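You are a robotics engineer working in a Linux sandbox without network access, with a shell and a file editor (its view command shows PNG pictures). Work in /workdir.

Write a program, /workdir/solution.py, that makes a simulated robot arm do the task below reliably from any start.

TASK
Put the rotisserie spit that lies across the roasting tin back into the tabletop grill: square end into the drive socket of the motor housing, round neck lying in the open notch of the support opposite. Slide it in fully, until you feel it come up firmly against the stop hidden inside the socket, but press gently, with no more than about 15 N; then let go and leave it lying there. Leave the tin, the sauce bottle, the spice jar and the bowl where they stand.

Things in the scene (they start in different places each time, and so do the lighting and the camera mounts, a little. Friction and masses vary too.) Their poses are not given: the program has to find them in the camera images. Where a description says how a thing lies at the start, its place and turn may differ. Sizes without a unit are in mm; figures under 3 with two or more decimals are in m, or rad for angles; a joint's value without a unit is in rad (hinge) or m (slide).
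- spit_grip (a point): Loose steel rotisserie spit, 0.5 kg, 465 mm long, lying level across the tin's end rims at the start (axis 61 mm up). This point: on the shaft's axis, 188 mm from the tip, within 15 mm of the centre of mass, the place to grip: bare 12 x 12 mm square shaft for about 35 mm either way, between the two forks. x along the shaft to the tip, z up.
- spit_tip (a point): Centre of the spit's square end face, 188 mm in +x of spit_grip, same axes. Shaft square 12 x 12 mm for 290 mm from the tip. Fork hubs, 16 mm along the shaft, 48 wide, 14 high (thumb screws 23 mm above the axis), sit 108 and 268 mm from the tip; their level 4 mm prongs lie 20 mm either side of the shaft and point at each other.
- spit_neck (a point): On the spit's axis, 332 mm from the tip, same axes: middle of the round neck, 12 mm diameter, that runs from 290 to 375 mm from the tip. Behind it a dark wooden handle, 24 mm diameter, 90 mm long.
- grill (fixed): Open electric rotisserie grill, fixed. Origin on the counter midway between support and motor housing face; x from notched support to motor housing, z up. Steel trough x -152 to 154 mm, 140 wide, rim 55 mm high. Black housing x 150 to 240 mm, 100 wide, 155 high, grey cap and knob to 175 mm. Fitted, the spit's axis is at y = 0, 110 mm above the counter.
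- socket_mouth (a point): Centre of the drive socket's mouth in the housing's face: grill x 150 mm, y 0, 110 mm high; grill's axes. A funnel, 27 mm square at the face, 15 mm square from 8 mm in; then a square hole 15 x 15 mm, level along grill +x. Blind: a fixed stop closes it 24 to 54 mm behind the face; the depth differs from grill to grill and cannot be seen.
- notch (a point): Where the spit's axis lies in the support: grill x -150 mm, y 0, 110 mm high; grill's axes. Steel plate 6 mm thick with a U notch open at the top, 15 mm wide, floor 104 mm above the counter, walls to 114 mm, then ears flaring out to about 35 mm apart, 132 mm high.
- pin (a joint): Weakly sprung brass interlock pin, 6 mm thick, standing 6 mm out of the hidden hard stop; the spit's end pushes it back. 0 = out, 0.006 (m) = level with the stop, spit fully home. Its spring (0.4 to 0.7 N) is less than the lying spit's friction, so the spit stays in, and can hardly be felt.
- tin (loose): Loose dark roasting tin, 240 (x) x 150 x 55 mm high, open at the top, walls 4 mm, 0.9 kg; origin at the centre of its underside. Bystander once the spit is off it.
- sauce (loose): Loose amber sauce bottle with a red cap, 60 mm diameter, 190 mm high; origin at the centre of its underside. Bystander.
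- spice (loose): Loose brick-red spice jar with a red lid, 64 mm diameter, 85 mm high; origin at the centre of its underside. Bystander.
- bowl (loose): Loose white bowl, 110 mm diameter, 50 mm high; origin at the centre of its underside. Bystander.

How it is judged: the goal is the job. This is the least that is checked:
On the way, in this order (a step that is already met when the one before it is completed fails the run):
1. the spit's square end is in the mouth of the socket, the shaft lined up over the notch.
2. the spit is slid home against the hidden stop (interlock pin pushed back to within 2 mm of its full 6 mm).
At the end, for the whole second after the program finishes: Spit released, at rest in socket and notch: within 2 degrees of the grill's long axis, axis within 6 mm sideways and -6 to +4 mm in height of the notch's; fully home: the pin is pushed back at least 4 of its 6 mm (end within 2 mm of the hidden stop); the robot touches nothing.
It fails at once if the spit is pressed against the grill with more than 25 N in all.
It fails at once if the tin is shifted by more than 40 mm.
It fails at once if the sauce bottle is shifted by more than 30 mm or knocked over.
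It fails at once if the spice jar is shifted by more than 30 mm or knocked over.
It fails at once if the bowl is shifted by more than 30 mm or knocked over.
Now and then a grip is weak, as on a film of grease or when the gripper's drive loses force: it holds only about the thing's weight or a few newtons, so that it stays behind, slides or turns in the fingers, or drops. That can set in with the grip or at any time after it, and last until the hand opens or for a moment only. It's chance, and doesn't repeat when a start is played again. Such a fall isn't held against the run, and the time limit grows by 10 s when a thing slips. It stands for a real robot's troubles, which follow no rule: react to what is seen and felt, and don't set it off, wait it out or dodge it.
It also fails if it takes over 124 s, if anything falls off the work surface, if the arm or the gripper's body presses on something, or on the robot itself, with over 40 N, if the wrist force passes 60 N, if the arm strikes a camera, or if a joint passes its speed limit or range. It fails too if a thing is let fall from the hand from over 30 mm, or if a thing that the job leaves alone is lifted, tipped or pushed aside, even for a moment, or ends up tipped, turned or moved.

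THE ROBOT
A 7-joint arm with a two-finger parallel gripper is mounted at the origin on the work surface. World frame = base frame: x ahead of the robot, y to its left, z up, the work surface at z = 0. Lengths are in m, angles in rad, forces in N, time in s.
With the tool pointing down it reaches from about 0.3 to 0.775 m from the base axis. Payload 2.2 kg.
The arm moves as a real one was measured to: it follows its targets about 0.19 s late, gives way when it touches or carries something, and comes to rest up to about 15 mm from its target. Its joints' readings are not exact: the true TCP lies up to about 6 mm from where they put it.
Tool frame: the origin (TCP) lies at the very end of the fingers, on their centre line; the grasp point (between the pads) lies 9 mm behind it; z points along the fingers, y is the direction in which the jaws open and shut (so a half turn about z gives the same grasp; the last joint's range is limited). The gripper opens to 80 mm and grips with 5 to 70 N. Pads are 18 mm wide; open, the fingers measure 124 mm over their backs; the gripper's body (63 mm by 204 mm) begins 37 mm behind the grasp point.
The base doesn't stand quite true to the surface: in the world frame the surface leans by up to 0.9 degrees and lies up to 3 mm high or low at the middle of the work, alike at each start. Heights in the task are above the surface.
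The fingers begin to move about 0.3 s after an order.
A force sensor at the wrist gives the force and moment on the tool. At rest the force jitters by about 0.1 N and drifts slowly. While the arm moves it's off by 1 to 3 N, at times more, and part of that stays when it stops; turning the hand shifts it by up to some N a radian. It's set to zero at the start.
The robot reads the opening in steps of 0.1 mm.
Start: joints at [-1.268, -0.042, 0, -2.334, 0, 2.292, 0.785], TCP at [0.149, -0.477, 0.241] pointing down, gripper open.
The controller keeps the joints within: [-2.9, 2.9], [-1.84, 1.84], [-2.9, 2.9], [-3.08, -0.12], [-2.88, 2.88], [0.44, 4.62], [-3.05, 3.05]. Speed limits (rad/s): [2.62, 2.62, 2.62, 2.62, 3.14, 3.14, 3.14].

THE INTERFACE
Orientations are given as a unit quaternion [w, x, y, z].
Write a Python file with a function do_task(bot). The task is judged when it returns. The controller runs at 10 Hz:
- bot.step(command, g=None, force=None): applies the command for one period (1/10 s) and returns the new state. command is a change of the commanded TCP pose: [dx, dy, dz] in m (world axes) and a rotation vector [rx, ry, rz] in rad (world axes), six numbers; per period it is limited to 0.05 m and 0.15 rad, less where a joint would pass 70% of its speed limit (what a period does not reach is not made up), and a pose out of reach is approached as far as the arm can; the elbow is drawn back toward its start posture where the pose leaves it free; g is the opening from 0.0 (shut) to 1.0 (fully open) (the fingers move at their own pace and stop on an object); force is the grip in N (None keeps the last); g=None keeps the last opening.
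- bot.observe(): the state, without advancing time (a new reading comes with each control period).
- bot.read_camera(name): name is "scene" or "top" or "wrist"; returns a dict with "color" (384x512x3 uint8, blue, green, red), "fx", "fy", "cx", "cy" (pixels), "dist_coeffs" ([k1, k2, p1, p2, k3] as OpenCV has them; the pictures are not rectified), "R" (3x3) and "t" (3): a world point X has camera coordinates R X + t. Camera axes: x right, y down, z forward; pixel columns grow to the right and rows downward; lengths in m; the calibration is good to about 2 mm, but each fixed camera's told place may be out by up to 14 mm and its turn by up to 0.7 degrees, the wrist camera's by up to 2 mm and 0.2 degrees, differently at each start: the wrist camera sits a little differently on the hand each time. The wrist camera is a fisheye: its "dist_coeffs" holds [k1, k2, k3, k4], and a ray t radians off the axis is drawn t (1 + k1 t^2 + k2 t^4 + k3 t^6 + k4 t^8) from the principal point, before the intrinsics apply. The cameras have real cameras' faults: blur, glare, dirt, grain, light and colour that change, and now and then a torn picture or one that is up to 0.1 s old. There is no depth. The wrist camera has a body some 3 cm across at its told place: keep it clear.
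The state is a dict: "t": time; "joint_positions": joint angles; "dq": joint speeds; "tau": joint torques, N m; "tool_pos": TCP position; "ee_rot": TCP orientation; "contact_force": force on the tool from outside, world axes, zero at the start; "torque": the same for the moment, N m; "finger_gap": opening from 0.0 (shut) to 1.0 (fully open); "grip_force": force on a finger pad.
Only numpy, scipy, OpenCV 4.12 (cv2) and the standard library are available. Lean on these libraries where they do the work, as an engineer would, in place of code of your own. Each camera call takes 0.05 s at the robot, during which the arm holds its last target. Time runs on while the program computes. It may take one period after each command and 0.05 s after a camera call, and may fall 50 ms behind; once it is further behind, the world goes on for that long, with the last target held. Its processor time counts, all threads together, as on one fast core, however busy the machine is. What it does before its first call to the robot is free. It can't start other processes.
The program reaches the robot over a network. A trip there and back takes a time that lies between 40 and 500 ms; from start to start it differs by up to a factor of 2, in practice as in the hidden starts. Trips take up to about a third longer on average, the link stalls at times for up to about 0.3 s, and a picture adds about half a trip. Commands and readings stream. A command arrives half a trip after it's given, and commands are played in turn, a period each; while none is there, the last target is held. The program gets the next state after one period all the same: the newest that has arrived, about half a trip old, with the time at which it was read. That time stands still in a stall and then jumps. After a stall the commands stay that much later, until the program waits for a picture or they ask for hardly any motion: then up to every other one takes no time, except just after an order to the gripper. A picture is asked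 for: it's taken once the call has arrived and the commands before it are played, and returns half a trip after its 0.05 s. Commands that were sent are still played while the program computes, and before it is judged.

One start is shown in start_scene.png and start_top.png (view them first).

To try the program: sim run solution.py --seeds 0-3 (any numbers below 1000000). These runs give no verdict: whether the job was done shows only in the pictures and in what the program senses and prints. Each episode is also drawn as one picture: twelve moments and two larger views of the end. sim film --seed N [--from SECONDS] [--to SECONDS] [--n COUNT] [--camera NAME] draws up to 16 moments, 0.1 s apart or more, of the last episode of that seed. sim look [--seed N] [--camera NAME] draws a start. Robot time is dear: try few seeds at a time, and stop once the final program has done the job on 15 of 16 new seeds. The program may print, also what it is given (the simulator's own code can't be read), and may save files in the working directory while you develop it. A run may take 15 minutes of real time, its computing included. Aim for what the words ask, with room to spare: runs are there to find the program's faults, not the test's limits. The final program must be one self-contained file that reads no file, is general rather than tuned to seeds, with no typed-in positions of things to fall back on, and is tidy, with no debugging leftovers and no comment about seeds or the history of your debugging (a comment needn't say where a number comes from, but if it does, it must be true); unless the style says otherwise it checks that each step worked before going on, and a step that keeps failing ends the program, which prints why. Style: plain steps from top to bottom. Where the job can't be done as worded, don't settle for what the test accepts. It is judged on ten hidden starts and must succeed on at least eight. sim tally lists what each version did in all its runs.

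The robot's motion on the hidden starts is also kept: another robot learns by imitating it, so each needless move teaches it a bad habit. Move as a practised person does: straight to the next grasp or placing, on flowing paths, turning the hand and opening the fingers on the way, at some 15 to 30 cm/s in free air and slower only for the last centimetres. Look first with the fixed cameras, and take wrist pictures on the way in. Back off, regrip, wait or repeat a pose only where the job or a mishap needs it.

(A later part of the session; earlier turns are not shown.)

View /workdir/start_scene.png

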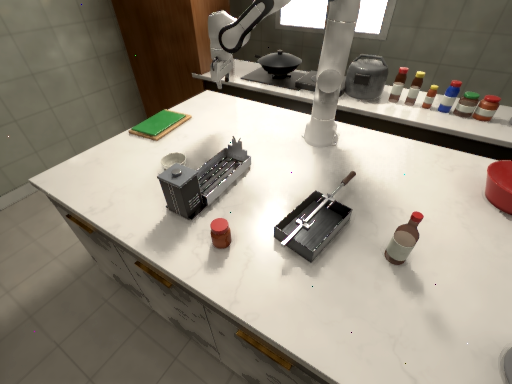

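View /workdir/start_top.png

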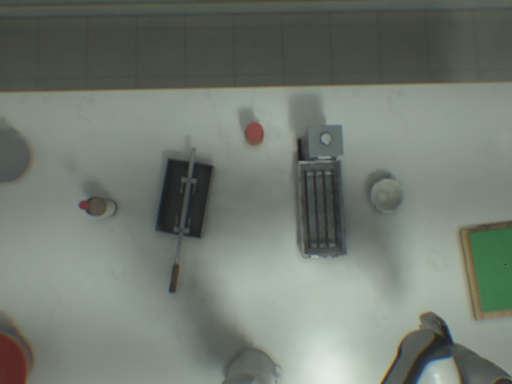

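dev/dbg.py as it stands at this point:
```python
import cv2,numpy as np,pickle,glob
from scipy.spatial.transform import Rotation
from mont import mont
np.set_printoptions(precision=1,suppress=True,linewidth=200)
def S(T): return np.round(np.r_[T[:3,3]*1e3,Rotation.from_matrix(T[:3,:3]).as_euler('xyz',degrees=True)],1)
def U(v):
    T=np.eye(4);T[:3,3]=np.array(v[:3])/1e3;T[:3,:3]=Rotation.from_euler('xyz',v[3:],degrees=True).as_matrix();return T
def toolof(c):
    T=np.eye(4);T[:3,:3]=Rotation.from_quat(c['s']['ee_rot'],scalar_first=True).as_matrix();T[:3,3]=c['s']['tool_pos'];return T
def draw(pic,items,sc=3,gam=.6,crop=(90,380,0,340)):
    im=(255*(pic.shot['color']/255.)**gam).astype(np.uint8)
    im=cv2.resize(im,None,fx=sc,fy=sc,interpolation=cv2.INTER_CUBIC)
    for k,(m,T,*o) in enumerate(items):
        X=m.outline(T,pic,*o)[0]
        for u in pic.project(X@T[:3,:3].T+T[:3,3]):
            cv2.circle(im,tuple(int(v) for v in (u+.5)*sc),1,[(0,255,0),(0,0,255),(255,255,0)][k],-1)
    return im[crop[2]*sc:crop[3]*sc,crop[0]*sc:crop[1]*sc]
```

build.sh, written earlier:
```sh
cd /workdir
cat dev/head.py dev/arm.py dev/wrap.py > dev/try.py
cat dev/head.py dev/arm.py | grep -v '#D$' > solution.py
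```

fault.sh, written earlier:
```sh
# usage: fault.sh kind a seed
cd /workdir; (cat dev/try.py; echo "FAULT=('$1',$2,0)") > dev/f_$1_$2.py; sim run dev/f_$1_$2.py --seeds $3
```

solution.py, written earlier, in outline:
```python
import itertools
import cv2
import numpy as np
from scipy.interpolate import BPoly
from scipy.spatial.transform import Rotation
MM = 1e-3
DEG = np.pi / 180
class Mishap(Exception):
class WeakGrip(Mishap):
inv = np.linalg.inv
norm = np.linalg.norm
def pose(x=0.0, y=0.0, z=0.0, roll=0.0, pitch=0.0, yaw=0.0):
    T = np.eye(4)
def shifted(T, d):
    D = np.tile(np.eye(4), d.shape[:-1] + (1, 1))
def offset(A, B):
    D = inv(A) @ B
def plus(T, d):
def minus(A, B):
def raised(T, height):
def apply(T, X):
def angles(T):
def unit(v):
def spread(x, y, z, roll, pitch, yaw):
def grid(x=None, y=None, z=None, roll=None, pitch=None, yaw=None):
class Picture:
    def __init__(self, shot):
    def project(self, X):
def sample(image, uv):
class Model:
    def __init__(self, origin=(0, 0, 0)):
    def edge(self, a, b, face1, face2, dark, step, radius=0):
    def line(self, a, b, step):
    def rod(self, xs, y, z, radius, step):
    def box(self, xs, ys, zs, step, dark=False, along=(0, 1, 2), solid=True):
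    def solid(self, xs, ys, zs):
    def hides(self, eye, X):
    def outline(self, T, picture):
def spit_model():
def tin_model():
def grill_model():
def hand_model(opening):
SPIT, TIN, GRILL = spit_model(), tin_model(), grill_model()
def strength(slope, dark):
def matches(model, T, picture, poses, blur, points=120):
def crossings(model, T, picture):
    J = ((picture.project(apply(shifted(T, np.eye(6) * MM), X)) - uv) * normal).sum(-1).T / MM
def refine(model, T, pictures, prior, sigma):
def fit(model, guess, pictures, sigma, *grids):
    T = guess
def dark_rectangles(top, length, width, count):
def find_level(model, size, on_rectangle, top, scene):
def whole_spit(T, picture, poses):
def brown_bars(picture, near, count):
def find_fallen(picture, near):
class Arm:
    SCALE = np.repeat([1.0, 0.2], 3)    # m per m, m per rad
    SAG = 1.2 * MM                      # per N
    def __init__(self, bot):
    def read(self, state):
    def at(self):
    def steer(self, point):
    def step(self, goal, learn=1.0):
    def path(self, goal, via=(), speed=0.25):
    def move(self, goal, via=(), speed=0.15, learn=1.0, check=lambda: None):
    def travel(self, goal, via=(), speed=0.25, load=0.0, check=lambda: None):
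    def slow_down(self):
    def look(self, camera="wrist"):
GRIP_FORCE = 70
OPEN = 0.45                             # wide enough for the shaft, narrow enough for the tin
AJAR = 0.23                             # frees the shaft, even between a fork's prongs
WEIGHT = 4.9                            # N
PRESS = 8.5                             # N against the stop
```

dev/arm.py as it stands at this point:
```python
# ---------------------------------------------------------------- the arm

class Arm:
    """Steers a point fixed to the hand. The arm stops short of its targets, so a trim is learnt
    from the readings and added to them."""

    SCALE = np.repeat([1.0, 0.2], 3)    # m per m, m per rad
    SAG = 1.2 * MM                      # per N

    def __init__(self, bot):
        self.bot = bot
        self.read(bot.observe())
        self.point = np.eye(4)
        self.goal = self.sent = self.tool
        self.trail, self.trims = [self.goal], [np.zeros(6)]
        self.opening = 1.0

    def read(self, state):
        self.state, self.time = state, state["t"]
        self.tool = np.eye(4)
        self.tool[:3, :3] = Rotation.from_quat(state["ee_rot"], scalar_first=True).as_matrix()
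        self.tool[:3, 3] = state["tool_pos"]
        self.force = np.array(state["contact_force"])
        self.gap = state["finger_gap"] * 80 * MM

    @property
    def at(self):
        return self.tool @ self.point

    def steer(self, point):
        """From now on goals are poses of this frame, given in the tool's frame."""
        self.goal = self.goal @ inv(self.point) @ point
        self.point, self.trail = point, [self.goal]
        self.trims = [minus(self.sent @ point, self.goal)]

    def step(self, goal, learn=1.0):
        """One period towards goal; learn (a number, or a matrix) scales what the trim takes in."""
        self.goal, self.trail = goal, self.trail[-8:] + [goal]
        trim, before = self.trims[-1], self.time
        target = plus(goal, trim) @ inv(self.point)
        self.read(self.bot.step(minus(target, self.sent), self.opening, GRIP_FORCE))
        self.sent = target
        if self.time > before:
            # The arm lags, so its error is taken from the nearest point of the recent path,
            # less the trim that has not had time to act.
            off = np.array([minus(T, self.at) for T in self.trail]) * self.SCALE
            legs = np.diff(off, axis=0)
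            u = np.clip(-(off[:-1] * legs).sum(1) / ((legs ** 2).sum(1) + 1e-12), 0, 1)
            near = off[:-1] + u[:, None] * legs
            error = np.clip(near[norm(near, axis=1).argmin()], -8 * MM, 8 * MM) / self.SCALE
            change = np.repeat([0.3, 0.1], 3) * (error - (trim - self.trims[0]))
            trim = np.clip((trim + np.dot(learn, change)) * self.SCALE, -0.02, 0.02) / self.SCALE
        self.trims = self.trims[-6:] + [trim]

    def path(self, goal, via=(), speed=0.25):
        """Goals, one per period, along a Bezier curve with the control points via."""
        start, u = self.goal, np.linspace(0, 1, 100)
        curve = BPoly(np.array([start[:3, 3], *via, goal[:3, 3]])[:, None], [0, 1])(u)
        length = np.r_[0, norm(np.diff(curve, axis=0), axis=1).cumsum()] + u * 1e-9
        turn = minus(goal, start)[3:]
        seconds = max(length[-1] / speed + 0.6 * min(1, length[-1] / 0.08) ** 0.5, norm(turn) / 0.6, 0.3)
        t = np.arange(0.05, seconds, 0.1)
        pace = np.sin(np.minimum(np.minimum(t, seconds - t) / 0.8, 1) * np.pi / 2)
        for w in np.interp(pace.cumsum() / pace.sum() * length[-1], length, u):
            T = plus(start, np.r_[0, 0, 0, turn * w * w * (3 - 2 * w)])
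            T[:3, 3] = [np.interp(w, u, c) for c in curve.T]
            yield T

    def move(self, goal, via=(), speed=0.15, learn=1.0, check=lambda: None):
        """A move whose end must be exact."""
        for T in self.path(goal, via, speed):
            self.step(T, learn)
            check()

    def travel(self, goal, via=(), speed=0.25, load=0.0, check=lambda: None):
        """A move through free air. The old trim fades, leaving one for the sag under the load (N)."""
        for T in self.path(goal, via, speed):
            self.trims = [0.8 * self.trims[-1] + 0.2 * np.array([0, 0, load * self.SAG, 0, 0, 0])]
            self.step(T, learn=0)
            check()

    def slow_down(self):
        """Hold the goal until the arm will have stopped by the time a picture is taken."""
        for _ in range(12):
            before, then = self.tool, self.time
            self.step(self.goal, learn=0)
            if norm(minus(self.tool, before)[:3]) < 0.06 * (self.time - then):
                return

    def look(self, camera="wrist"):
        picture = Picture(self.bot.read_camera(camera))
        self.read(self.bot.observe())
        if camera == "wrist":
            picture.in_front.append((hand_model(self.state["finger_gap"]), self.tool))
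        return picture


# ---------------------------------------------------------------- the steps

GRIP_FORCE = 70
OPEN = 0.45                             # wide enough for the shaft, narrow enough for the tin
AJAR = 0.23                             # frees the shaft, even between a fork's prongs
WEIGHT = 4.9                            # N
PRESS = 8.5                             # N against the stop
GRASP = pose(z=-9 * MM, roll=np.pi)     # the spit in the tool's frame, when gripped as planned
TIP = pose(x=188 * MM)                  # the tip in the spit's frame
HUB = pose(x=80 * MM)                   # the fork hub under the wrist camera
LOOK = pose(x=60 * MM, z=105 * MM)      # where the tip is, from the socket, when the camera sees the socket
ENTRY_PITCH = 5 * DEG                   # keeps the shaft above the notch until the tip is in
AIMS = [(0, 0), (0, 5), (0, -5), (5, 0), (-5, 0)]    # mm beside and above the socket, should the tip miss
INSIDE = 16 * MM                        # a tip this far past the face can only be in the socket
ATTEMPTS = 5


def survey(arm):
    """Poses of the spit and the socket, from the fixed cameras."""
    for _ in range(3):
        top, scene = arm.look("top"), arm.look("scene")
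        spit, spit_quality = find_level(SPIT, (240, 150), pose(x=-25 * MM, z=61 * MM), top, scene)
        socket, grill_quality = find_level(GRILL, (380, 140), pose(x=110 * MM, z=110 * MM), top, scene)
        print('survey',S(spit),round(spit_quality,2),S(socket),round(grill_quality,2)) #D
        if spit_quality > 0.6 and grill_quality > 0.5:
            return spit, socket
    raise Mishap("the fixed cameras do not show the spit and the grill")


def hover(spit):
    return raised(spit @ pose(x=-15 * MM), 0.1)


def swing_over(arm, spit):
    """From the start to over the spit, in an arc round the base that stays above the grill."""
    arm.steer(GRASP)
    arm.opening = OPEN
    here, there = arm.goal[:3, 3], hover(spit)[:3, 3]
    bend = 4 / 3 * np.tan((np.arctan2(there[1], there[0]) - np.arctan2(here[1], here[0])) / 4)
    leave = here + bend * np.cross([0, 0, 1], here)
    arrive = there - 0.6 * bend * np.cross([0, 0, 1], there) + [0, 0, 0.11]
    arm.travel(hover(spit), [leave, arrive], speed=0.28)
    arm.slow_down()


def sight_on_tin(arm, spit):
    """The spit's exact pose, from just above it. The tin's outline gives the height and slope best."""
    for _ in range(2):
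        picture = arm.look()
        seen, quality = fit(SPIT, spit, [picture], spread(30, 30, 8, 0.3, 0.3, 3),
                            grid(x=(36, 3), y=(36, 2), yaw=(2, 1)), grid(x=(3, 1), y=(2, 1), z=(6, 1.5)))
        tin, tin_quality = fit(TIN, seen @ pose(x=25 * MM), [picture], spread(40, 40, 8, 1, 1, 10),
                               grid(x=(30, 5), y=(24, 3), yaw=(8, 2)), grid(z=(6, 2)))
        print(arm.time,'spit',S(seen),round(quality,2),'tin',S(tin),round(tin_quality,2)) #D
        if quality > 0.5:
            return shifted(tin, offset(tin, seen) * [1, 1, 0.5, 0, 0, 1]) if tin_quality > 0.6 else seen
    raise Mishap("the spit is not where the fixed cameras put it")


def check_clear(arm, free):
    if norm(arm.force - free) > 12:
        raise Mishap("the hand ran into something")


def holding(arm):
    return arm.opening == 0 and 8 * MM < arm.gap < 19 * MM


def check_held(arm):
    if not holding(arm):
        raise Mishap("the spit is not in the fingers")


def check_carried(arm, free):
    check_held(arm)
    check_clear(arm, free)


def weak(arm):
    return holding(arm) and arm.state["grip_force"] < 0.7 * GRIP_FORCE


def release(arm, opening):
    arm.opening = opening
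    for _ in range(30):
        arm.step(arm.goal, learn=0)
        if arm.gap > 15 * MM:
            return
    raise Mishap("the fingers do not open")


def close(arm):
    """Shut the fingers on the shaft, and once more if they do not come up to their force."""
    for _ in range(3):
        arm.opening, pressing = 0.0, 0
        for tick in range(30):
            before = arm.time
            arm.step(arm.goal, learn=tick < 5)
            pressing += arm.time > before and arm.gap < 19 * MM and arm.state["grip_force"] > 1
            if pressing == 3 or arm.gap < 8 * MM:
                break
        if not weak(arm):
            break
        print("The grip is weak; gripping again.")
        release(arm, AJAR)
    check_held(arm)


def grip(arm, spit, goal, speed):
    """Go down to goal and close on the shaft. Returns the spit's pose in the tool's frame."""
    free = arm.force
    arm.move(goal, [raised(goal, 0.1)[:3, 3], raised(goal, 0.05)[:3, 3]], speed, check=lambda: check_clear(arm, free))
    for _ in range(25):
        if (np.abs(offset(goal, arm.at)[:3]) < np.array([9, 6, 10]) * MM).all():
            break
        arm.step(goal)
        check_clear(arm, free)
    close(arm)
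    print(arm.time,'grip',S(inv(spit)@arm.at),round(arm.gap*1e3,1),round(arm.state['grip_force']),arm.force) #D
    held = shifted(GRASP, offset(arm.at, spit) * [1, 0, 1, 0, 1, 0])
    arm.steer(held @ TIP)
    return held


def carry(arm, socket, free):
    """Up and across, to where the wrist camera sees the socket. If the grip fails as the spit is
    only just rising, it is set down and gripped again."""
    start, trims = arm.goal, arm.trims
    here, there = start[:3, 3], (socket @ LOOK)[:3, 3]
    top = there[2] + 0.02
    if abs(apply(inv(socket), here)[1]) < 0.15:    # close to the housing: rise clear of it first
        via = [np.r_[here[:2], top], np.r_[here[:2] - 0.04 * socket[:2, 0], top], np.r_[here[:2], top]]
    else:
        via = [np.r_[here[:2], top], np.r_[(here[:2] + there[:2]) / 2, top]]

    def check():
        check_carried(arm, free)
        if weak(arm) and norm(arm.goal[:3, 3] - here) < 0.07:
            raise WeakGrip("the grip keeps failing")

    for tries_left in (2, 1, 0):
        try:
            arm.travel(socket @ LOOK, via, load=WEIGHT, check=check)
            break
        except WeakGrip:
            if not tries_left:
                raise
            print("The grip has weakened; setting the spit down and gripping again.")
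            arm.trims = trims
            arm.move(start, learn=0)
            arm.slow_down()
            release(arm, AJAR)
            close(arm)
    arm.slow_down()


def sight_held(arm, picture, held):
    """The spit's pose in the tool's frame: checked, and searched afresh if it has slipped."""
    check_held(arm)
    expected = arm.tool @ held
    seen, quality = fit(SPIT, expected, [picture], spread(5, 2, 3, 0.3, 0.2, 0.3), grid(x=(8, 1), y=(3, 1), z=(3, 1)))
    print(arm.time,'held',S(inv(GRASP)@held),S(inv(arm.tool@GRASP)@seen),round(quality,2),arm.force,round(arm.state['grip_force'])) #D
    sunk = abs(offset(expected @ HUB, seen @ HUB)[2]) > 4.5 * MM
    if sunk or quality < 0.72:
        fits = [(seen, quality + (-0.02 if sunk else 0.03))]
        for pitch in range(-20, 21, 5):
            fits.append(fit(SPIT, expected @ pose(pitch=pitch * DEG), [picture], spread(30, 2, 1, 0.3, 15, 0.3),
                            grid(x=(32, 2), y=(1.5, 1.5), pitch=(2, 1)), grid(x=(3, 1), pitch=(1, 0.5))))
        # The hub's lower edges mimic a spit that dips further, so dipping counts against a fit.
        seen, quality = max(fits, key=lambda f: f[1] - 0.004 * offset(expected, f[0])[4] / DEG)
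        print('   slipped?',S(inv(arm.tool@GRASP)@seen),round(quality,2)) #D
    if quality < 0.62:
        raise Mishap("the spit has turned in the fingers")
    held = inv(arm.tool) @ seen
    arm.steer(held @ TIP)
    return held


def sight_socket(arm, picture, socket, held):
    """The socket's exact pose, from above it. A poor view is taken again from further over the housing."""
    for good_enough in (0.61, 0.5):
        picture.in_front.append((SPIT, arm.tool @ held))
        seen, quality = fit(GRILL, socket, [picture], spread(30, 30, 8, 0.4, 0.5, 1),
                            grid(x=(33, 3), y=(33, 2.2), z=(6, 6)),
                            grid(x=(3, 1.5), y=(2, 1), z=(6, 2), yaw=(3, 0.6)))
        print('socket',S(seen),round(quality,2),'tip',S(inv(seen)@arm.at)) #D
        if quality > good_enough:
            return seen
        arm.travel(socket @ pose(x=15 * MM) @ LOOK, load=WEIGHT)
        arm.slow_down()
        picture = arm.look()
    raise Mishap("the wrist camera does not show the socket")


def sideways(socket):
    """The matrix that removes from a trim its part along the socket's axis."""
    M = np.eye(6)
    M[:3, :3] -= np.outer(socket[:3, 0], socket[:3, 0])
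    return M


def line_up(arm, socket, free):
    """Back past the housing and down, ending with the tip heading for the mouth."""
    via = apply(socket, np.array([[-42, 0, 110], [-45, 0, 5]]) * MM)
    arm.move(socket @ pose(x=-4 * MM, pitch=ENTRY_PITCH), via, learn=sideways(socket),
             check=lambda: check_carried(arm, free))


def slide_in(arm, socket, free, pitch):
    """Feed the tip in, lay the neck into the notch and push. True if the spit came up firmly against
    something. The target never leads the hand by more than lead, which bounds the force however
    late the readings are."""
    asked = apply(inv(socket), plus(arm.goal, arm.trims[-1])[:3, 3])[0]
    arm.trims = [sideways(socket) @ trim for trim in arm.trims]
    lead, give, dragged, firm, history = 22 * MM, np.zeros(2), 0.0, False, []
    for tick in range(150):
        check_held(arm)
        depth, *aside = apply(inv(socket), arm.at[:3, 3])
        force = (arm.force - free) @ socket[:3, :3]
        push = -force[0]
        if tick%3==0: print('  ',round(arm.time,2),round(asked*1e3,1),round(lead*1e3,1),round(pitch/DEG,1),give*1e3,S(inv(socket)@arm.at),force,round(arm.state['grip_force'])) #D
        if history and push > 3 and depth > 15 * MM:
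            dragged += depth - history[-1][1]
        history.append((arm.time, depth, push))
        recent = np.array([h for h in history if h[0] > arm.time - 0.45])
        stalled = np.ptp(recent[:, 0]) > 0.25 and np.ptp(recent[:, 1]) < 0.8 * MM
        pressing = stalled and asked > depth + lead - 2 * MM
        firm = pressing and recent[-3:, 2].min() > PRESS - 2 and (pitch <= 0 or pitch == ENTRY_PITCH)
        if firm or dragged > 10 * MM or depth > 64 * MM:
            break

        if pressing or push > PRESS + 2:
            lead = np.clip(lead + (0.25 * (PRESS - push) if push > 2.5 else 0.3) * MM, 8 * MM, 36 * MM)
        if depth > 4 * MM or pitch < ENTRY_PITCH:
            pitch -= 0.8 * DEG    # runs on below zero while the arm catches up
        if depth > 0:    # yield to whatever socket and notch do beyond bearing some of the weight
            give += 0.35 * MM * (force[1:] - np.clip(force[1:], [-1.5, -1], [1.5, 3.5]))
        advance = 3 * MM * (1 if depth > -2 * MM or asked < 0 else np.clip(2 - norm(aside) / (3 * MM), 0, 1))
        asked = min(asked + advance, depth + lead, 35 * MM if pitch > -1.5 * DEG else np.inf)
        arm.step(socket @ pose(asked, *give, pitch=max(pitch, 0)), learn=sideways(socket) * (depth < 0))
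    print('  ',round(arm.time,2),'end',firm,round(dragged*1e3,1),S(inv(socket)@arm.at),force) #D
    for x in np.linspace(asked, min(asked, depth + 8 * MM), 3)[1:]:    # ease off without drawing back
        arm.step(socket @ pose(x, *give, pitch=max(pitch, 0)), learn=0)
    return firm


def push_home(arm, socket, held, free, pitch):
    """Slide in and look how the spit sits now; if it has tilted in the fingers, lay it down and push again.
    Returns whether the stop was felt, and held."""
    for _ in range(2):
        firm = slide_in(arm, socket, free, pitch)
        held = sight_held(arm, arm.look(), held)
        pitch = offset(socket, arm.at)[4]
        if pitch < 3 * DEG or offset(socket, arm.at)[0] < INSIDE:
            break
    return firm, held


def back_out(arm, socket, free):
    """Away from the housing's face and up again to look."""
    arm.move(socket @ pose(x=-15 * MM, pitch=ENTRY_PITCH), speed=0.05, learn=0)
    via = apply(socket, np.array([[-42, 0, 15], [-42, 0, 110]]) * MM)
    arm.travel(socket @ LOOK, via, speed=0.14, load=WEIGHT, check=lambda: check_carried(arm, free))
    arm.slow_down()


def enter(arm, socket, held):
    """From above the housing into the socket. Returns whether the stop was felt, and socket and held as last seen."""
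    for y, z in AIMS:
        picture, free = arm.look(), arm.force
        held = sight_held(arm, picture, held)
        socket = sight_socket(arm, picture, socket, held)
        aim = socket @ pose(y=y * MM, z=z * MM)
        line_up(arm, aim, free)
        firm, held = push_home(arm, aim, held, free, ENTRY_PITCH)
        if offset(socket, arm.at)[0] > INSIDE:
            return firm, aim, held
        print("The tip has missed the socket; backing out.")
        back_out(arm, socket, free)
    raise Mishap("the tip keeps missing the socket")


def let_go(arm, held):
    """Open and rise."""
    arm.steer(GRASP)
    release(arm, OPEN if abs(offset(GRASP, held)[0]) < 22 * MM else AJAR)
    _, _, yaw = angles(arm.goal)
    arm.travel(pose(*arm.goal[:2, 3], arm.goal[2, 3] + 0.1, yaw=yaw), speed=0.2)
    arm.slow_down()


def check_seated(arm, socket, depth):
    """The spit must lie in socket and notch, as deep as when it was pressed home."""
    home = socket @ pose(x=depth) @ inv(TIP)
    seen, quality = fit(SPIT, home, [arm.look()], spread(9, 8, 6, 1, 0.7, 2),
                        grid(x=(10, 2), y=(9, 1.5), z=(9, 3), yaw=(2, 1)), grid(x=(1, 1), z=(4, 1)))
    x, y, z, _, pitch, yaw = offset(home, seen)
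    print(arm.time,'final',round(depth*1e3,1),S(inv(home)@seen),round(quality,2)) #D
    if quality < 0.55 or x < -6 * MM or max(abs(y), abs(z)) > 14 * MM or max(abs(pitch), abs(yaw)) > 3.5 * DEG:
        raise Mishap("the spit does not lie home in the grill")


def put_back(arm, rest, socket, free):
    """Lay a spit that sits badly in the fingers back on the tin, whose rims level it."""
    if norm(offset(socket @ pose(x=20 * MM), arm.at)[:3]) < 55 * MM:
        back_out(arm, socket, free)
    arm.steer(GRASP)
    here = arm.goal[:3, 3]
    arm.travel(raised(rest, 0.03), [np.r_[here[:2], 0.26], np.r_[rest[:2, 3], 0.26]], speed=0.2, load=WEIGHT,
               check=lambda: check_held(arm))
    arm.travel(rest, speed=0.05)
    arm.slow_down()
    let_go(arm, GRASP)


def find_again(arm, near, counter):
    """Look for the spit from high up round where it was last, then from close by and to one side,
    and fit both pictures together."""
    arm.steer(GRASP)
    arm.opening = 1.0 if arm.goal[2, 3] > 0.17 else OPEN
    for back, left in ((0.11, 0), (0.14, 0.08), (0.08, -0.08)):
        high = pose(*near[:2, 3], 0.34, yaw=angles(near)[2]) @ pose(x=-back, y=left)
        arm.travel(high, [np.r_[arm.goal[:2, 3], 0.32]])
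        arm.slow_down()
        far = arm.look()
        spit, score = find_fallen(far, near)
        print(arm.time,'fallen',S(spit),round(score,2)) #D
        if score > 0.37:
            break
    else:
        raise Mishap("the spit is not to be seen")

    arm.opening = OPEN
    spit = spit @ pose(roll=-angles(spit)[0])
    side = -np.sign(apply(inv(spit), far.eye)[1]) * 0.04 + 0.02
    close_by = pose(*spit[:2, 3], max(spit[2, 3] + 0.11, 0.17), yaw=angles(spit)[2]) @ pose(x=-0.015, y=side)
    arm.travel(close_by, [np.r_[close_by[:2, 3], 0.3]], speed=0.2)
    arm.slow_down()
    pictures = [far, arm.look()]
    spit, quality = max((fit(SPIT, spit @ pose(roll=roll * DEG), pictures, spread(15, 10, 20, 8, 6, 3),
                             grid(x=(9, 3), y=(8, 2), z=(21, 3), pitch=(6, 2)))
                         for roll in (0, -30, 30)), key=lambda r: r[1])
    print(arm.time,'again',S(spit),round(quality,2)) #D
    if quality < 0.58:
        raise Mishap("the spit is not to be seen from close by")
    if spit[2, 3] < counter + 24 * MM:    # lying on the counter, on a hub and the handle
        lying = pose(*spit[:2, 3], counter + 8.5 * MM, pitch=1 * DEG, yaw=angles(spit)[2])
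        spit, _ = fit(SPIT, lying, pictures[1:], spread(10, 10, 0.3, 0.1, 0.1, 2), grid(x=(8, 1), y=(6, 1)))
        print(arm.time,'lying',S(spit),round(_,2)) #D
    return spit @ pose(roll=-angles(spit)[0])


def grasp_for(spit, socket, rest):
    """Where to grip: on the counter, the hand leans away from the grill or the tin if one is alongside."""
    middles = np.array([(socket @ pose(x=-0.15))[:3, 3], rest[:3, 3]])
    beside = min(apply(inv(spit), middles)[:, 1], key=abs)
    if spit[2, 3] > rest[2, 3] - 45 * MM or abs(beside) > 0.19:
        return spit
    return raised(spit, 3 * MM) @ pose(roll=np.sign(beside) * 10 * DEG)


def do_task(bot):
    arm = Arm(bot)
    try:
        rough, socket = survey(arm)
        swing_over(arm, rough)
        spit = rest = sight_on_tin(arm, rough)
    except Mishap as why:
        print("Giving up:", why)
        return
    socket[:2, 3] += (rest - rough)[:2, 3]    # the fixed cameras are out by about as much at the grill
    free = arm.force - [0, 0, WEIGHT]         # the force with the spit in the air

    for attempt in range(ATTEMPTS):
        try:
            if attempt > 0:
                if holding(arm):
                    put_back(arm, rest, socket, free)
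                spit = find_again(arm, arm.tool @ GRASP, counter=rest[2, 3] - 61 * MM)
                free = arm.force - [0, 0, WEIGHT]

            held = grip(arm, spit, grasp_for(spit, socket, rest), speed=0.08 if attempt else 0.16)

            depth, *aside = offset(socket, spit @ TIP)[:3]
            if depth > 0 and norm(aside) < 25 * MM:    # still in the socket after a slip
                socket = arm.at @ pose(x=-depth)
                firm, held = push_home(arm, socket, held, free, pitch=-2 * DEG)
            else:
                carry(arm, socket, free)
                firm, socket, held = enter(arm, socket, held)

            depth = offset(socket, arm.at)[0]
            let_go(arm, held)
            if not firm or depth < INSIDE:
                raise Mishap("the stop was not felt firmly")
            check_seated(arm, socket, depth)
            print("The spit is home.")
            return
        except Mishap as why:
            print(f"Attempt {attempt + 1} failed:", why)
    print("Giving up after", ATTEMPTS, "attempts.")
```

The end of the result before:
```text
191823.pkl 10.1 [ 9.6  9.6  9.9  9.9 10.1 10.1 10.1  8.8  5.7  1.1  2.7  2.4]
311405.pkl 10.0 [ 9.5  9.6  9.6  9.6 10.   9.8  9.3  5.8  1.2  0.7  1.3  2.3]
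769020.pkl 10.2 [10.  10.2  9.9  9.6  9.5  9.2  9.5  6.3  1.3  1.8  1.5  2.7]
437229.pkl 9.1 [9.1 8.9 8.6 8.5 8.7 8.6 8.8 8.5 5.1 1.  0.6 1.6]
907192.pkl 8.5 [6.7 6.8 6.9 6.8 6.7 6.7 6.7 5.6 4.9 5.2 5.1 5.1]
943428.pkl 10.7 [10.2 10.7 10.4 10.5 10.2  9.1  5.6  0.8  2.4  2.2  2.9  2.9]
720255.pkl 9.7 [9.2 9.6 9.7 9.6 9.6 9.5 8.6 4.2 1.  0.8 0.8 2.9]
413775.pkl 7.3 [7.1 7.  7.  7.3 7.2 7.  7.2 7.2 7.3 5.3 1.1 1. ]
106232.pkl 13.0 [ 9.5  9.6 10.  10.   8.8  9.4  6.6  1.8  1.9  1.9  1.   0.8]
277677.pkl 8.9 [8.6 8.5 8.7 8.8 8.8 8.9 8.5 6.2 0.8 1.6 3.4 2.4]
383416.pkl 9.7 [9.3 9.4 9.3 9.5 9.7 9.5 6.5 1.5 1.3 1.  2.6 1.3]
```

```bash
cd /workdir && python3 - <<'E'
s=open('dev/arm.py').read()
def R(a,b):
    global s
    assert s.count(a)==1,(s.count(a),a)
    s=s.replace(a,b)
R('''def check_clear(arm, free):
    if norm(arm.force - free) > 12:''','''def check_clear(arm, free, limit=12):
    if norm(arm.force - free) > limit:''')
R('''def check_carried(arm, free):
    check_held(arm)
    check_clear(arm, free)''','''def check_carried(arm, free, limit=12):
    check_held(arm)
    check_clear(arm, free, limit)''')
R('''        check_carried(arm, free)
        if weak''','''        check_carried(arm, free, limit=16)
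        if weak''')
R("load=WEIGHT, check=lambda: check_carried(arm, free))","load=WEIGHT, check=lambda: check_carried(arm, free, limit=16))")
a=s.index("def do_task")
s=s[:a]+'''def do_task(bot):
    arm = Arm(bot)
    try:
        rest, socket = survey(arm)
    except Mishap as why:
        print("Giving up:", why)
        return
    swing_over(arm, rest)

    for attempt in range(ATTEMPTS):
        try:
            if attempt == 0:
                spit = sight_on_tin(arm, rest)
                socket[:2, 3] += (spit - rest)[:2, 3]    # the fixed cameras are out by about as much at the grill
                rest = spit
            else:
                if holding(arm):
                    put_back(arm, rest, socket, free)
                spit = find_again(arm, arm.tool @ GRASP, counter=rest[2, 3] - 61 * MM)

            free = arm.force - [0, 0, WEIGHT]    # what the wrist will feel with the spit in the air
            held = grip(arm, spit, grasp_for(spit, socket, rest), speed=0.08 if attempt else 0.16)

            tip = offset(socket, spit @ TIP)
            still_in = tip[0] > 0 and norm(tip[1:3]) < 25 * MM    # only after a slip
            if still_in and norm(tip[4:]) < 4 * DEG:
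                firm, held = push_home(arm, arm.at @ pose(x=-tip[0]), held, free, pitch=-2 * DEG)
            else:
                if still_in:
                    back_out(arm, socket, free)
                else:
                    carry(arm, socket, free)
                firm, socket, held = enter(arm, socket, held)

            depth = offset(socket, arm.at)[0]
            let_go(arm, held)
            if not firm or depth < INSIDE:
                raise Mishap("the stop was not felt firmly")
            check_seated(arm, socket, depth)
            print("The spit is home.")
            return
        except Mishap as why:
            print(f"Attempt {attempt + 1} failed:", why)
    print("Giving up after", ATTEMPTS, "attempts.")
'''
open('dev/arm.py','w').write(s)
E
sh dev/build.sh; (sh dev/fault.sh drop 29 17;  sh dev/fault.sh weak 70 19; sh dev/fault.sh drop 45 20) | grep -v '^    *[0-9]*\.[0-9]* -\?[0-9]'
```

```text
seed 17: ran (37.6 s, 2.77 s of it while the program computed)
  peaks (forces smoothed over 0.04 s; joint_speed as a share of its limit): {'wrist_N': 14.03, 'joint_speed': 0.26}
  printed:
    data/r_1799218375377494935.pkl
    survey [ 517.9 -218.5   61.    -0.     0.     3.6] 0.84 [686.3 262.9 110.    0.   -0.   -3. ] 0.75
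    4.9083 spit [ 530.8 -230.9   61.8    0.    -0.2    3.8] 0.83 tin [ 555.  -223.9   58.3    0.1   -0.9    5.6] 0.84
    8.1417 grip [ 1.5 -1.6  2.3 -0.4  0.4  0.1] 11.4 70 [-1.5  0.2  3.9]
    Attempt 1 failed: the spit is not in the fingers
    13.4583 fallen [547.4  95.8  20.    0.   -1.9  -1.2] 0.39
    17.3083 again [546.8  96.   17.8  -1.2  -2.3  -1.1] 0.75
    17.3083 lying [544.7  94.5   7.8   0.    1.   -1. ] 0.67
    22.075 grip [ 1.9 -2.3  7.9  9.8 -0.1 -0.1] 11.8 70 [-1.2 -1.6  4.2]
    25.1333 held [-2.  -0.  -8.2  0.   0.1  0. ] [-3.4  2.4 -9.2  0.   0.1  0.2] 0.86 [ 0.   0.1 -4.5] 70
    socket [705.5 258.  114.3   0.5  -1.3  -2.9] 0.72 tip [49.9 -7.5 91.3 -0.1  1.4  0.3]
       32.27 end True 0.5 [44.5  0.1 -2.3  0.7  0.6 -0.1] [-7.7 -3.   3.4]
    33.05 held [-3.4  2.4 -9.2  0.   0.1  0.2] [ -3.    3.3 -10.2  -0.    0.2   0.3] 0.82 [-2.6 -0.7 -3.3] 70
    35.9333 final 44.6 [ 1.6 -1.5  4.5  0.5  0.1 -0.2] 0.8
    The spit is home.
seed 17 drawn, picture: /workdir/pics/film_32_17.png
1 run
seed 19: ran (28.57 s, 1.05 s of it while the program computed)
  peaks (forces smoothed over 0.04 s; joint_speed as a share of its limit): {'wrist_N': 10.1, 'joint_speed': 0.19}
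  printed:
    data/r_1799218405347128867.pkl
    survey [554.4 220.4  61.    0.    0.  -11.5] 0.86 [ 706.  -196.2  110.     0.    -0.   -10.5] 0.78
    7.4833 spit [558.4 214.1  65.1   0.1  -0.1 -11.4] 0.86 tin [575.3 203.2  62.9   1.   -0.3 -10.8] 0.89
    10.775 grip [ 2.8  0.8  3.1 -0.   0.2 -0. ] 11.4 70 [-2.  -0.8  4.5]
    14.7917 held [-2.8  0.  -3.1 -0.  -0.2 -0. ] [-2.9  3.5 -4.3  0.  -0.2  0.1] 0.87 [-0.5 -0.  -5.4] 70
    socket [ 708.  -209.1  110.9    0.3   -0.3   -9.4] 0.71 tip [55.5  8.2 96.3 -1.1  0.3 -1.4]
       22.23 end True 0.3 [40.4  5.  -4.  -0.3  0.3  1.2] [-8.3  1.4  2.6]
    23.2667 held [-2.9  3.5 -4.3  0.  -0.2  0.1] [-3.5  1.6 -5.1 -0.  -0.2 -0.1] 0.77 [-5.5  2.6 -0.5] 5
    26.8 final 39.8 [ 2.  -1.3 -1.7  0.4  0.2 -0.2] 0.8
    The spit is home.
seed 19 drawn, picture: /workdir/pics/film_33_19.png
1 run
seed 20: ran (42.75 s, 3.85 s of it while the program computed)
  peaks (forces smoothed over 0.04 s; joint_speed as a share of its limit): {'wrist_N': 10.53, 'joint_speed': 0.38}
  printed:
    data/r_1799218428042703346.pkl
    survey [516.6 227.4  61.    0.   -0.    8.6] 0.85 [ 708.5 -232.6  110.     0.    -0.     0.1] 0.76
    7.9 spit [524.6 234.6  66.4   0.1  -0.1   9.6] 0.82 tin [557.9 239.4  64.1   0.3  -1.5  10. ] 0.76
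    11.3 grip [ 2.8 -0.6  2.8 -0.4  0.   0. ] 11.4 70 [-2.6 -1.8  4.4]
    Attempt 1 failed: the spit is not in the fingers
    18.5917 fallen [ 573.5 -228.6  136.5   -0.6  -10.1    1.3] 0.6
    22.5667 again [ 573.8 -228.5  135.7    0.4   -9.4    1.4] 0.85
    27.6083 grip [ 0.9 -0.   1.1  0.   0.2  0. ] 11.4 70 [-1.6 -0.1  1.6]
    30.075 held [-0.9  0.  -1.1  0.  -0.2  0. ] [-3.6  0.6  0.7 -0.  -0.2 -0.2] 0.82 [-0.6 -0.6 -5. ] 70
    socket [ 715.4 -226.2  110.3    0.6   -0.4    0.8] 0.7 tip [ 54.9   4.2 100.5   0.2  -0.1  -0.5]
       36.49 end True 0.2 [24.5 -0.9 -3.2 -1.1  1.3  0.3] [-8.6  1.1  4.4]
    37.5417 held [-3.6  0.6  0.7 -0.  -0.2 -0.2] [-4.1  1.2 -2.4 -0.1 -0.2  0.1] 0.82 [-6.2  0.4 -0.8] 70
    41.0833 final 23.8 [ 1.7 -2.9  0.4  0.2 -0.1  0.1] 0.82
    The spit is home.
seed 20 drawn, picture: /workdir/pics/film_34_20.png
1 run
```

```bash
cd /workdir && mv data/r_* data/v5/; (sh dev/fault.sh drop 62 21;  sh dev/fault.sh drop 80 22; sh dev/fault.sh drop 22 23) | grep -v '^    *[0-9]*\.[0-9]* -\?[0-9]'
```

```text
seed 21: ran (52.82 s, 3.94 s of it while the program computed)
  peaks (forces smoothed over 0.04 s; joint_speed as a share of its limit): {'wrist_N': 11.77, 'joint_speed': 0.24}
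  printed:
    data/r_1799218483713954864.pkl
    survey [ 549.8 -229.    61.     0.    -0.    -3.6] 0.8 [728.  172.2 110.    0.    0.   -9.7] 0.76
    4.7583 spit [ 552.9 -240.2   59.5    0.    -0.1   -3.1] 0.84 tin [ 574.1 -236.2   58.    -0.3   -0.    -5.4] 0.88
    7.7417 grip [ 1.9 -1.2  2.6 -0.3  0.3  0. ] 11.4 70 [-2.   0.7  4.5]
    11.375 held [-1.8  0.  -2.6 -0.  -0.3  0. ] [-4.7  1.4 -0.7  0.1 -0.3  0.1] 0.75 [ 0.   0.4 -5.6] 70
    socket [727.3 165.8 117.6   0.2   1.4  -8.8] 0.5 tip [53.9 -7.  92.5  0.  -1.3 -0.5]
    socket [728.3 167.  113.8   0.5   0.6  -9.1] 0.51 tip [ 72.2 -12.9  94.1  -0.6  -0.7  -1.1]
    Attempt 1 failed: the spit is not in the fingers
    17.275 fallen [662.7 141.9 140.5  -6.9 -12.8  -7.1] 0.35
    20.0833 fallen [550.4 192.   64.8  -1.7  11.3 -10.7] 0.5
    23.9833 again [546.9 193.5  66.    5.   16.9 -11.5] 0.76
    27.9667 grip [ 0.7 -1.3  3.4 -0.2 -0.4  0.2] 11.1 70 [-0.5 -1.1  0.4]
    30.775 held [-0.8  0.  -3.4 -0.   0.4  0. ] [-6.8  2.   6.8  0.2  0.4  0.2] 0.71 [-0.2  0.1 -6.2] 70
       slipped? [-5.5  2.5 -2.7  0.1 -6.6 -0.1] 0.68
    socket [726.6 166.1 123.9  -0.3   0.1  -8.9] 0.46 tip [ 50.8  -9.1 103.3   0.2  -5.7  -1.6]
    socket [728.3 167.3 112.4   0.3   0.8  -9.4] 0.54 tip [ 72.3 -13.2  98.6  -1.4  -1.5  -0.8]
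       36.61 end True 0.0 [-0.8  1.6 -0.4 -0.   5.  -0.1] [-9.  -0.   3.6]
    37.3333 held [-5.5  2.5 -2.7  0.1 -6.6 -0.1] [-5.6  2.7 -2.8  0.1 -6.6 -0.4] 0.78 [-4.3  0.3 -4.2] 70
    The tip has missed the socket; backing out.
    40.85 held [-5.6  2.7 -2.8  0.1 -6.6 -0.4] [-5.5  2.6 -2.5  0.2 -6.5 -0.4] 0.78 [-0.1 -0.2 -5.6] 70
    socket [726.2 166.5 109.6   0.9   0.9  -8.6] 0.53 tip [ 56.1  -2.5 100.4  -0.3  -0.1  -1.8]
    socket [727.6 166.5 114.4   0.6   1.8  -9.4] 0.51 tip [66.9 -2.9 97.2 -0.1 -1.1 -1. ]
       47.76 end True 2.1 [27.5  0.5 -3.   1.2  1.5 -0.7] [-9.9 -1.1  3.4]
    48.4833 held [-5.5  2.6 -2.5  0.2 -6.5 -0.4] [-6.2  2.   0.   0.2 -6.5 -0.4] 0.77 [-5.7 -1.  -2. ] 70
    51.2083 final 26.8 [  0.1  -3.3 -10.6  -0.1   0.6   0.9] 0.69
    The spit is home.
seed 21 drawn, picture: /workdir/pics/film_35_21.png
1 run
seed 22: ran (51.23 s, 3.3 s of it while the program computed)
  peaks (forces smoothed over 0.04 s; joint_speed as a share of its limit): {'wrist_N': 8.63, 'joint_speed': 0.26}
  printed:
    data/r_1799218554894536398.pkl
    survey [513.4 236.5  61.    0.    0.    6.1] 0.88 [ 685.1 -161.5  110.    -0.     0.     2.8] 0.75
    7.5833 spit [524.2 236.7  63.6   0.1  -0.1   7.1] 0.82 tin [544.9 237.2  62.6   0.7  -0.3   7. ] 0.85
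    10.8917 grip [ 2.7  0.1  2.8 -0.   0.2 -0. ] 11.4 70 [-1.4 -1.3  4.7]
    15.1917 held [-2.7  0.  -2.8 -0.  -0.2 -0. ] [-4.9  1.4 -1.1 -0.  -0.2  0. ] 0.81 [ 0.1 -0.3 -5.7] 70
    socket [ 699.  -164.2  108.6    0.2   -0.6    4.1] 0.57 tip [49.9  3.3 99.1 -0.8  0.8 -1.7]
    socket [ 698.3 -164.1  111.6    0.7    0.7    2.2] 0.52 tip [65.   6.  95.8 -1.3 -0.6  0.7]
    Attempt 1 failed: the spit is not in the fingers
    23.675 fallen [ 518.8 -178.2   74.6   -1.8   16.2    3. ] 0.61
    28.0167 again [ 518.4 -178.    73.4   -3.8   16.5    3. ] 0.83
    33.0333 grip [ 1.7 -1.1  1.4  0.1 -0.4  0.2] 11.4 70 [ 0.5 -0.8 -0.3]
    36.3667 held [-1.7  0.  -1.4  0.   0.4  0. ] [-5.3  0.9 -3.1  0.   0.4  0. ] 0.83 [ 0.2 -0.3 -6.3] 70
    socket [ 699.2 -164.1  108.1    0.2   -0.2    4.2] 0.57 tip [43.8  3.  93.2 -0.5  1.8 -1.1]
    socket [ 699.  -164.2  108.5    0.1   -0.8    4.2] 0.55 tip [64.8  1.8 96.1 -0.7  1.4 -0.7]
       44.85 end True 1.9 [31.2  3.8  0.2 -1.   0.4  1. ] [-8.   2.6  6.5]
    45.9333 held [-5.3  0.9 -3.1  0.   0.4  0. ] [-5.1  1.5 -5.6  0.1  0.5 -0.4] 0.76 [-4.6  0.6 -2.4] 70
    49.4917 final 31.3 [ 1.3  0.1  0.1 -0.2 -0.2  0.3] 0.79
    The spit is home.
seed 22 drawn, picture: /workdir/pics/film_36_22.png
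1 run
seed 23: ran (36.16 s, 2.77 s of it while the program computed)
  peaks (forces smoothed over 0.04 s; joint_speed as a share of its limit): {'wrist_N': 9.86, 'joint_speed': 0.23}
  printed:
    data/r_1799218612879896303.pkl
    survey [ 515.6 -263.7   61.    -0.     0.   -10. ] 0.85 [673.8 230.8 110.    0.   -0.   -9.8] 0.73
    4.7667 spit [ 518.7 -268.4   60.1    0.1   -0.    -9.1] 0.81 tin [ 540.5 -269.3   58.     0.2   -0.2   -7.2] 0.88
    7.7333 grip [ 1.8 -1.2  2.6 -0.4  0.3  0.1] 11.4 70 [-1.9  1.6  3.2]
    Attempt 1 failed: the spit is not in the fingers
    12.525 fallen [ 531.9 -132.3    6.4   -0.2    1.6  -10.8] 0.43
    16.1083 again [ 530.4 -131.7    9.3    7.2    1.   -10.7] 0.7
    16.1083 lying [ 529.2 -132.9    6.7    0.     1.   -10.6] 0.65
    20.8833 grip [ 1.8  0.   7.1 -9.8 -0.   0. ] 11.9 67 [-1.6  1.3  2.2]
    24.6 held [-1.8  0.  -7.  -0.   0.  -0. ] [-4.7  1.2 -4.7  0.1 -0.  -0.1] 0.74 [-0.8  0.6 -6.2] 69
    socket [679.7 237.1 115.9   0.6  -0.5  -7.9] 0.67 tip [ 52.7 -16.5  93.9  -1.1   0.3  -1.4]
       30.98 end True 1.0 [35.9  1.3 -2.3  1.1  1.  -0.3] [-8.4 -2.3  4.8]
    31.6917 held [-4.7  1.2 -4.7  0.1 -0.  -0.1] [-4.7  0.3 -4.9  0.  -0.  -0.1] 0.68 [-6.1 -1.6 -0.9] 67
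       slipped? [-4.7  0.3 -4.9  0.  -0.  -0.1] 0.71
    34.575 final 35.7 [ 0.9  2.7 -7.7 -0.1 -1.  -0.5] 0.69
    The spit is home.
seed 23 drawn, picture: /workdir/pics/film_37_23.png
1 run
```

```bash
cd /workdir && mkdir -p data/v6; mv data/r_* data/v6/; cat > dev/t14.py <<'E'
import sys;sys.path.insert(0,'.');sys.path.insert(0,'dev')
from solution import *
from dbg import *
I=[]
for f,g in (('1799218483713954864',[728,167,112,0,0,-9]),('1799218554894536398',[699,-164,109,0,0,4])):
  C=pickle.load(open(f'data/v6/r_{f}.pkl','rb'))['pics']
  for c in C[3:5]:
    p=Picture(c);tool=toolof(c);p.in_front=[(hand_model(c['s']['finger_gap']),tool),(SPIT,tool@GRASP@pose(-.0045,.0016,-.001))]
    b,q=fit(GRILL, U(g), [p], spread(30, 30, 8, 0.4, 0.5, 1),grid(x=(33, 3), y=(33, 2.2), z=(6, 6)), grid(x=(3, 1.5), y=(2, 1), z=(6, 2), yaw=(3, 0.6)));print(S(b),q)
    I.append(draw(p,[(GRILL,b)],sc=2,crop=(70,400,0,330)))
cv2.imwrite('m.png',np.vstack([np.hstack(I[:2]),np.hstack(I[2:])]))
E
python3 dev/t14.py
```

View /workdir/m.png

```text
[727.4 165.8 117.6   0.2   1.4  -8.8] 0.5003259975698762
[728.3 167.  113.8   0.5   0.6  -9.1] 0.502593976250903
[ 699.  -164.2  108.5    0.2   -0.6    4.2] 0.569260032078322
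[ 698.8 -163.2   91.2    0.9    0.9    3.6] 0.5082785398360194
```

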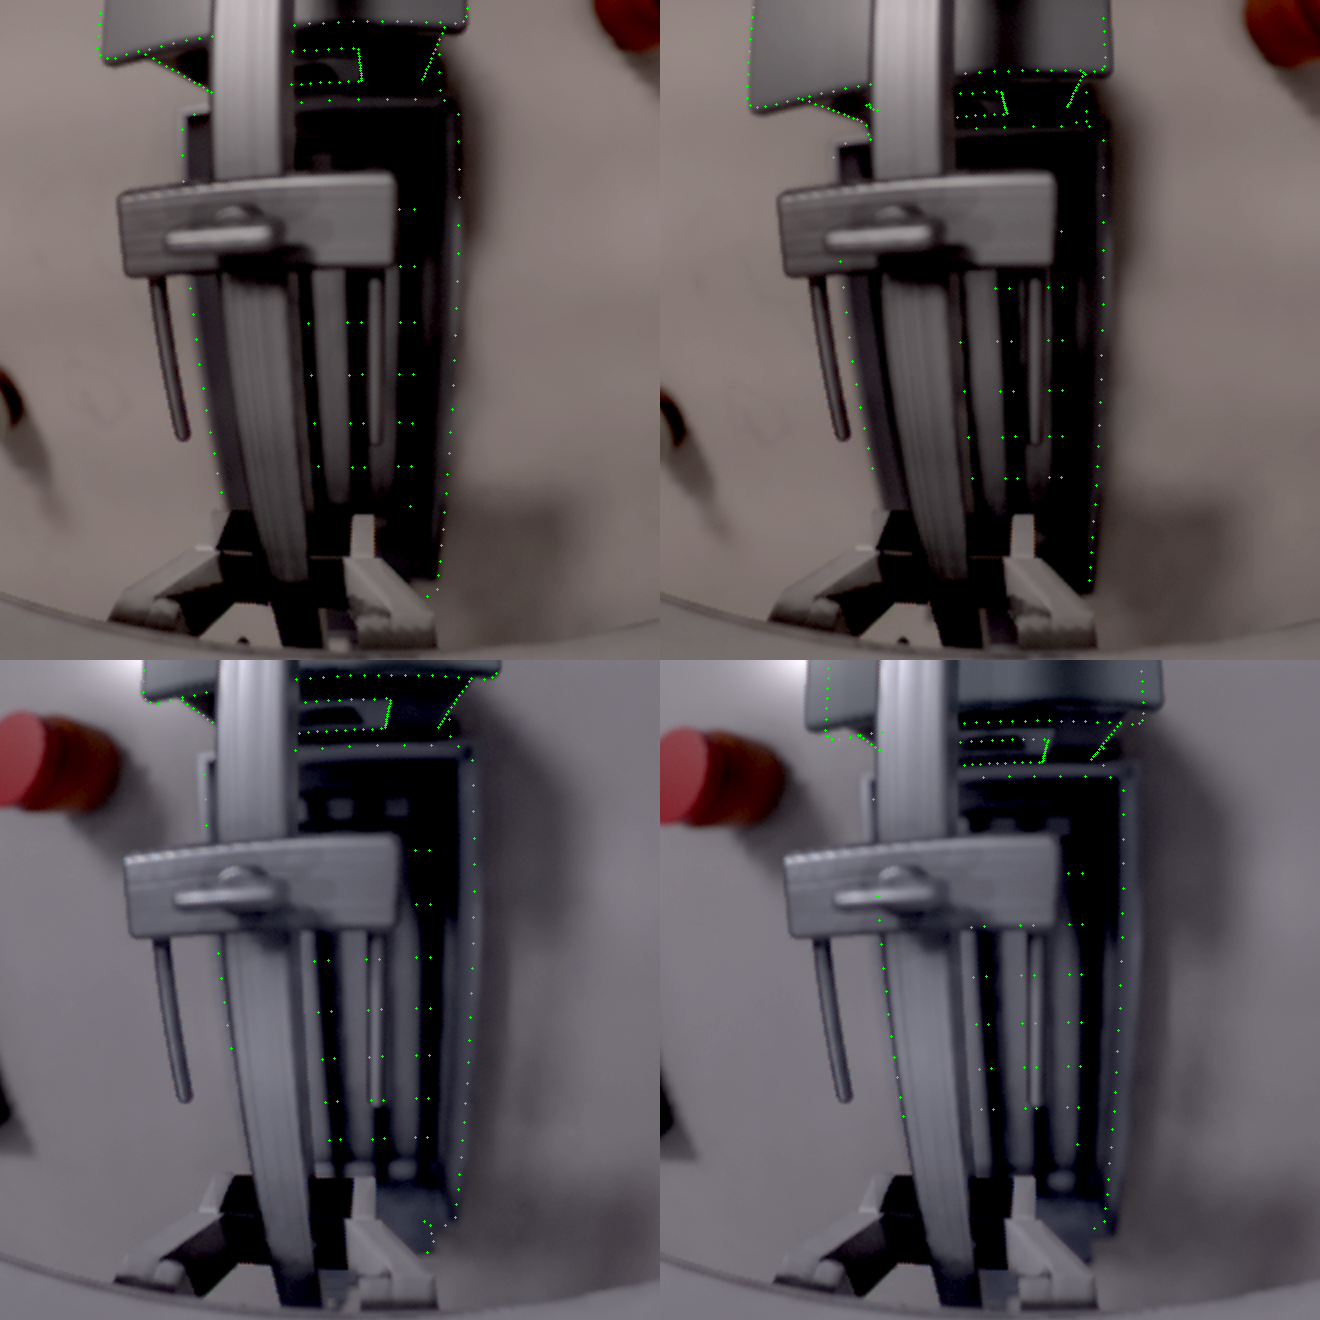

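```bash
cd /workdir && cat > dev/t15.py <<'E'
import sys;sys.path.insert(0,'.');sys.path.insert(0,'dev')
from solution import *
from dbg import *
def P(c):
    p=Picture(c)
    if c['name']=='wrist': p.in_front=[(hand_model(c['s']['finger_gap']),toolof(c))]
    return p
class A: pass
out=[]
for f in sorted(glob.glob('data/v[23456]/r_*')):
    C=pickle.load(open(f,'rb'))['pics']
    H=[i for i,c in enumerate(C) if c['name']=='wrist' and .13<c['s']['finger_gap']<.16]
    if not H: continue
    top,sc=P(C[0]),P(C[1])
    g,q=find_level(GRILL, (380, 140), pose(x=110 * MM, z=110 * MM), top,sc)
    r,q=find_level(SPIT, (240, 150), pose(x=-25 * MM, z=61 * MM), top,sc)
    a=A();a.look=lambda:P(C[2]);s=sight_on_tin(a,r)
    g[:2,3]+=(s-r)[:2,3]
    c=C[H[0]];p=P(c);tool=toolof(c)
    h,_=fit(SPIT, tool@GRASP, [p], spread(5, 2, 3, 0.3, 0.2, 0.3), grid(x=(8, 1), y=(3, 1), z=(5, 1)))
    p.in_front.append((SPIT,h))
    b,qb=fit(GRILL, g, [p], spread(30, 30, 8, 0.8, 0.8, 1),grid(x=(33, 3), y=(33, 2.2), z=(6, 6)), grid(x=(3, 1.5), y=(2, 1), z=(6, 2),yaw=(3,.6)))
    print(f[5:7],S(s),S(b),'%.2f'%qb,S(inv(g)@b)[[0,1,5]])
    out.append((f,H[0],s,g,b,qb,h))
pickle.dump(out,open('dev/socks.pkl','wb'))
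X=np.array([np.r_[o[2][:3,3]-[0,0,.061]] for o in out]);Y=np.array([o[4][:3,3]-[0,0,.11] for o in out if o[5]>.62])
for D in (X,Y,np.r_[X,Y]):
    M=np.c_[np.ones(len(D)),D[:,0]-.6,D[:,1]];k=np.linalg.lstsq(M,D[:,2],rcond=None)[0];print(np.round(k*1e3,2).tolist(),(D[:,2]-M@k).std()*1e3)
E
python3 dev/t15.py
```

```text
v2 [491.9 263.8  66.   -0.6   0.  -10. ] [ 678.  -239.   112.2    0.     1.6    2.4] 0.60 [-1.6 -5.8  0.4]
v2 [ 549.8 -244.1   58.4    0.5   -0.4   -9.1] [684.4 198.1 113.7   1.1  -0.5  -9.1] 0.65 [2.7 8.9 0.2]
v2 [551.8 223.8  63.4  -0.   -1.   -3.8] [ 655.8 -211.5  110.4    0.8   -0.8   10.5] 0.78 [-4.1 -7.8  0.5]
v2 [ 510.9 -279.5   57.1    0.3   -0.5   -8.9] [730.9 242.6 114.5   1.2  -0.6  -9.6] 0.69 [1.  9.  0.7]
v2 [571.  219.4  63.1  -0.1  -0.4 -17.3] [ 668.9 -280.9  106.9    0.1   -0.7   -4.7] 0.73 [ 2.9 -4.4  1.1]
v2 [550.5 210.6  64.1  -0.8  -0.8  13.7] [ 698.7 -242.3  109.3    0.3    0.    -5.6] 0.59 [ 1.3 -4.6  0.8]
v2 [ 556.2 -243.    59.8    0.1   -0.4    1.4] [724.6 223.5 115.8   0.9  -0.7  -2.5] 0.76 [9.2 6.  0.2]
v2 [ 549.8 -244.    58.4    0.4   -0.5   -9.1] [684.5 198.1 113.    0.9  -0.4  -9.1] 0.69 [2.8 8.9 0.1]
v3 [557.1 239.3  64.6   0.7  -0.8   8.4] [ 705.3 -165.   109.8    0.3   -0.6    6.7] 0.72 [ 0.9 -4.1  1.5]
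v3 [ 527.4 -280.1   58.7   -0.3   -0.6  -16.9] [700.3 279.  113.2   0.6  -1.1   7.3] 0.78 [ 3.2 -2.1  0.8]
v3 [ 512.4 -264.3   58.2    0.3   -0.7   -4.4] [652.8 221.9 108.6   0.6  -0.  -10.1] 0.77 [ 6.7 11.3 -0.5]
v4 [580.9 185.8  63.3   0.8  -1.   11.7] [ 683.2 -212.3  110.5    0.8   -0.6    8.9] 0.71 [-5.  -4.8  0.8]
v4 [496.3 283.8  67.6  -0.6   0.4 -16.1] [ 707.3 -295.7  109.6    0.6   -0.1   -6.6] 0.70 [ 7.  -7.5  1.8]
v4 [584.8 202.1  65.    0.4  -0.4 -12.4] [ 678.7 -278.6  109.4    0.4   -0.5   -4.8] 0.71 [ 1.2 -2.4  1.3]
v4 [ 549.6 -185.5   60.3    0.5   -0.4    8.4] [701.6 200.4 115.6   1.3   0.   -9.8] 0.70 [4.4 8.2 0.8]
v5 [518.6 292.3  66.4  -0.1  -0.9  22.9] [ 714.9 -298.6  108.5   -0.    -0.    -2.9] 0.76 [ 3.7 -9.7  1.9]
v5 [ 530.7 -230.9   59.8    0.1   -0.9    3.8] [693.8 257.1 121.2  -0.5  -0.3  -1.8] 0.53 [-5.6  6.3  1.3]
v5 [567.8 186.5  64.6   0.6  -0.6 -12.2] [ 715.1 -273.1  110.1   -0.1   -1.1   -9.3] 0.78 [ 5.  -9.   0.6]
v5 [ 530.8 -230.9   59.9    0.1   -0.9    3.8] [705.7 257.9 114.7   1.   -1.8  -2.7] 0.72 [6.2 7.7 0.3]
v5 [558.4 214.2  64.    1.   -0.3 -11.4] [ 708.  -209.1  111.     0.4   -0.4   -9.4] 0.71 [-0.8 -6.9  1.1]
v5 [524.6 234.6  64.8   0.3  -1.5   9.6] [ 715.5 -226.3  110.5    0.9   -0.7    0.9] 0.71 [-1.1 -0.9  0.8]
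v6 [ 552.9 -240.2   58.7   -0.3    0.    -3.1] [726.7 165.9 116.8  -0.9   2.7  -9.3] 0.51 [-5.1  4.1  0.5]
v6 [524.2 236.7  63.    0.7  -0.3   7.1] [ 699.  -164.2  108.7    0.4   -0.8    4.2] 0.58 [ 3.  -3.2  1.4]
v6 [ 518.7 -268.4   59.     0.2   -0.2   -9.1] [679.8 237.1 116.    0.9  -0.8  -7.8] 0.68 [ 1.  11.4  2. ]
[0.18, -11.57, 12.32] 0.8712468737059622
[-1.89, 39.2, 8.91] 1.4046174564297196
[1.27, 6.66, 10.72] 1.3265383005671414
```

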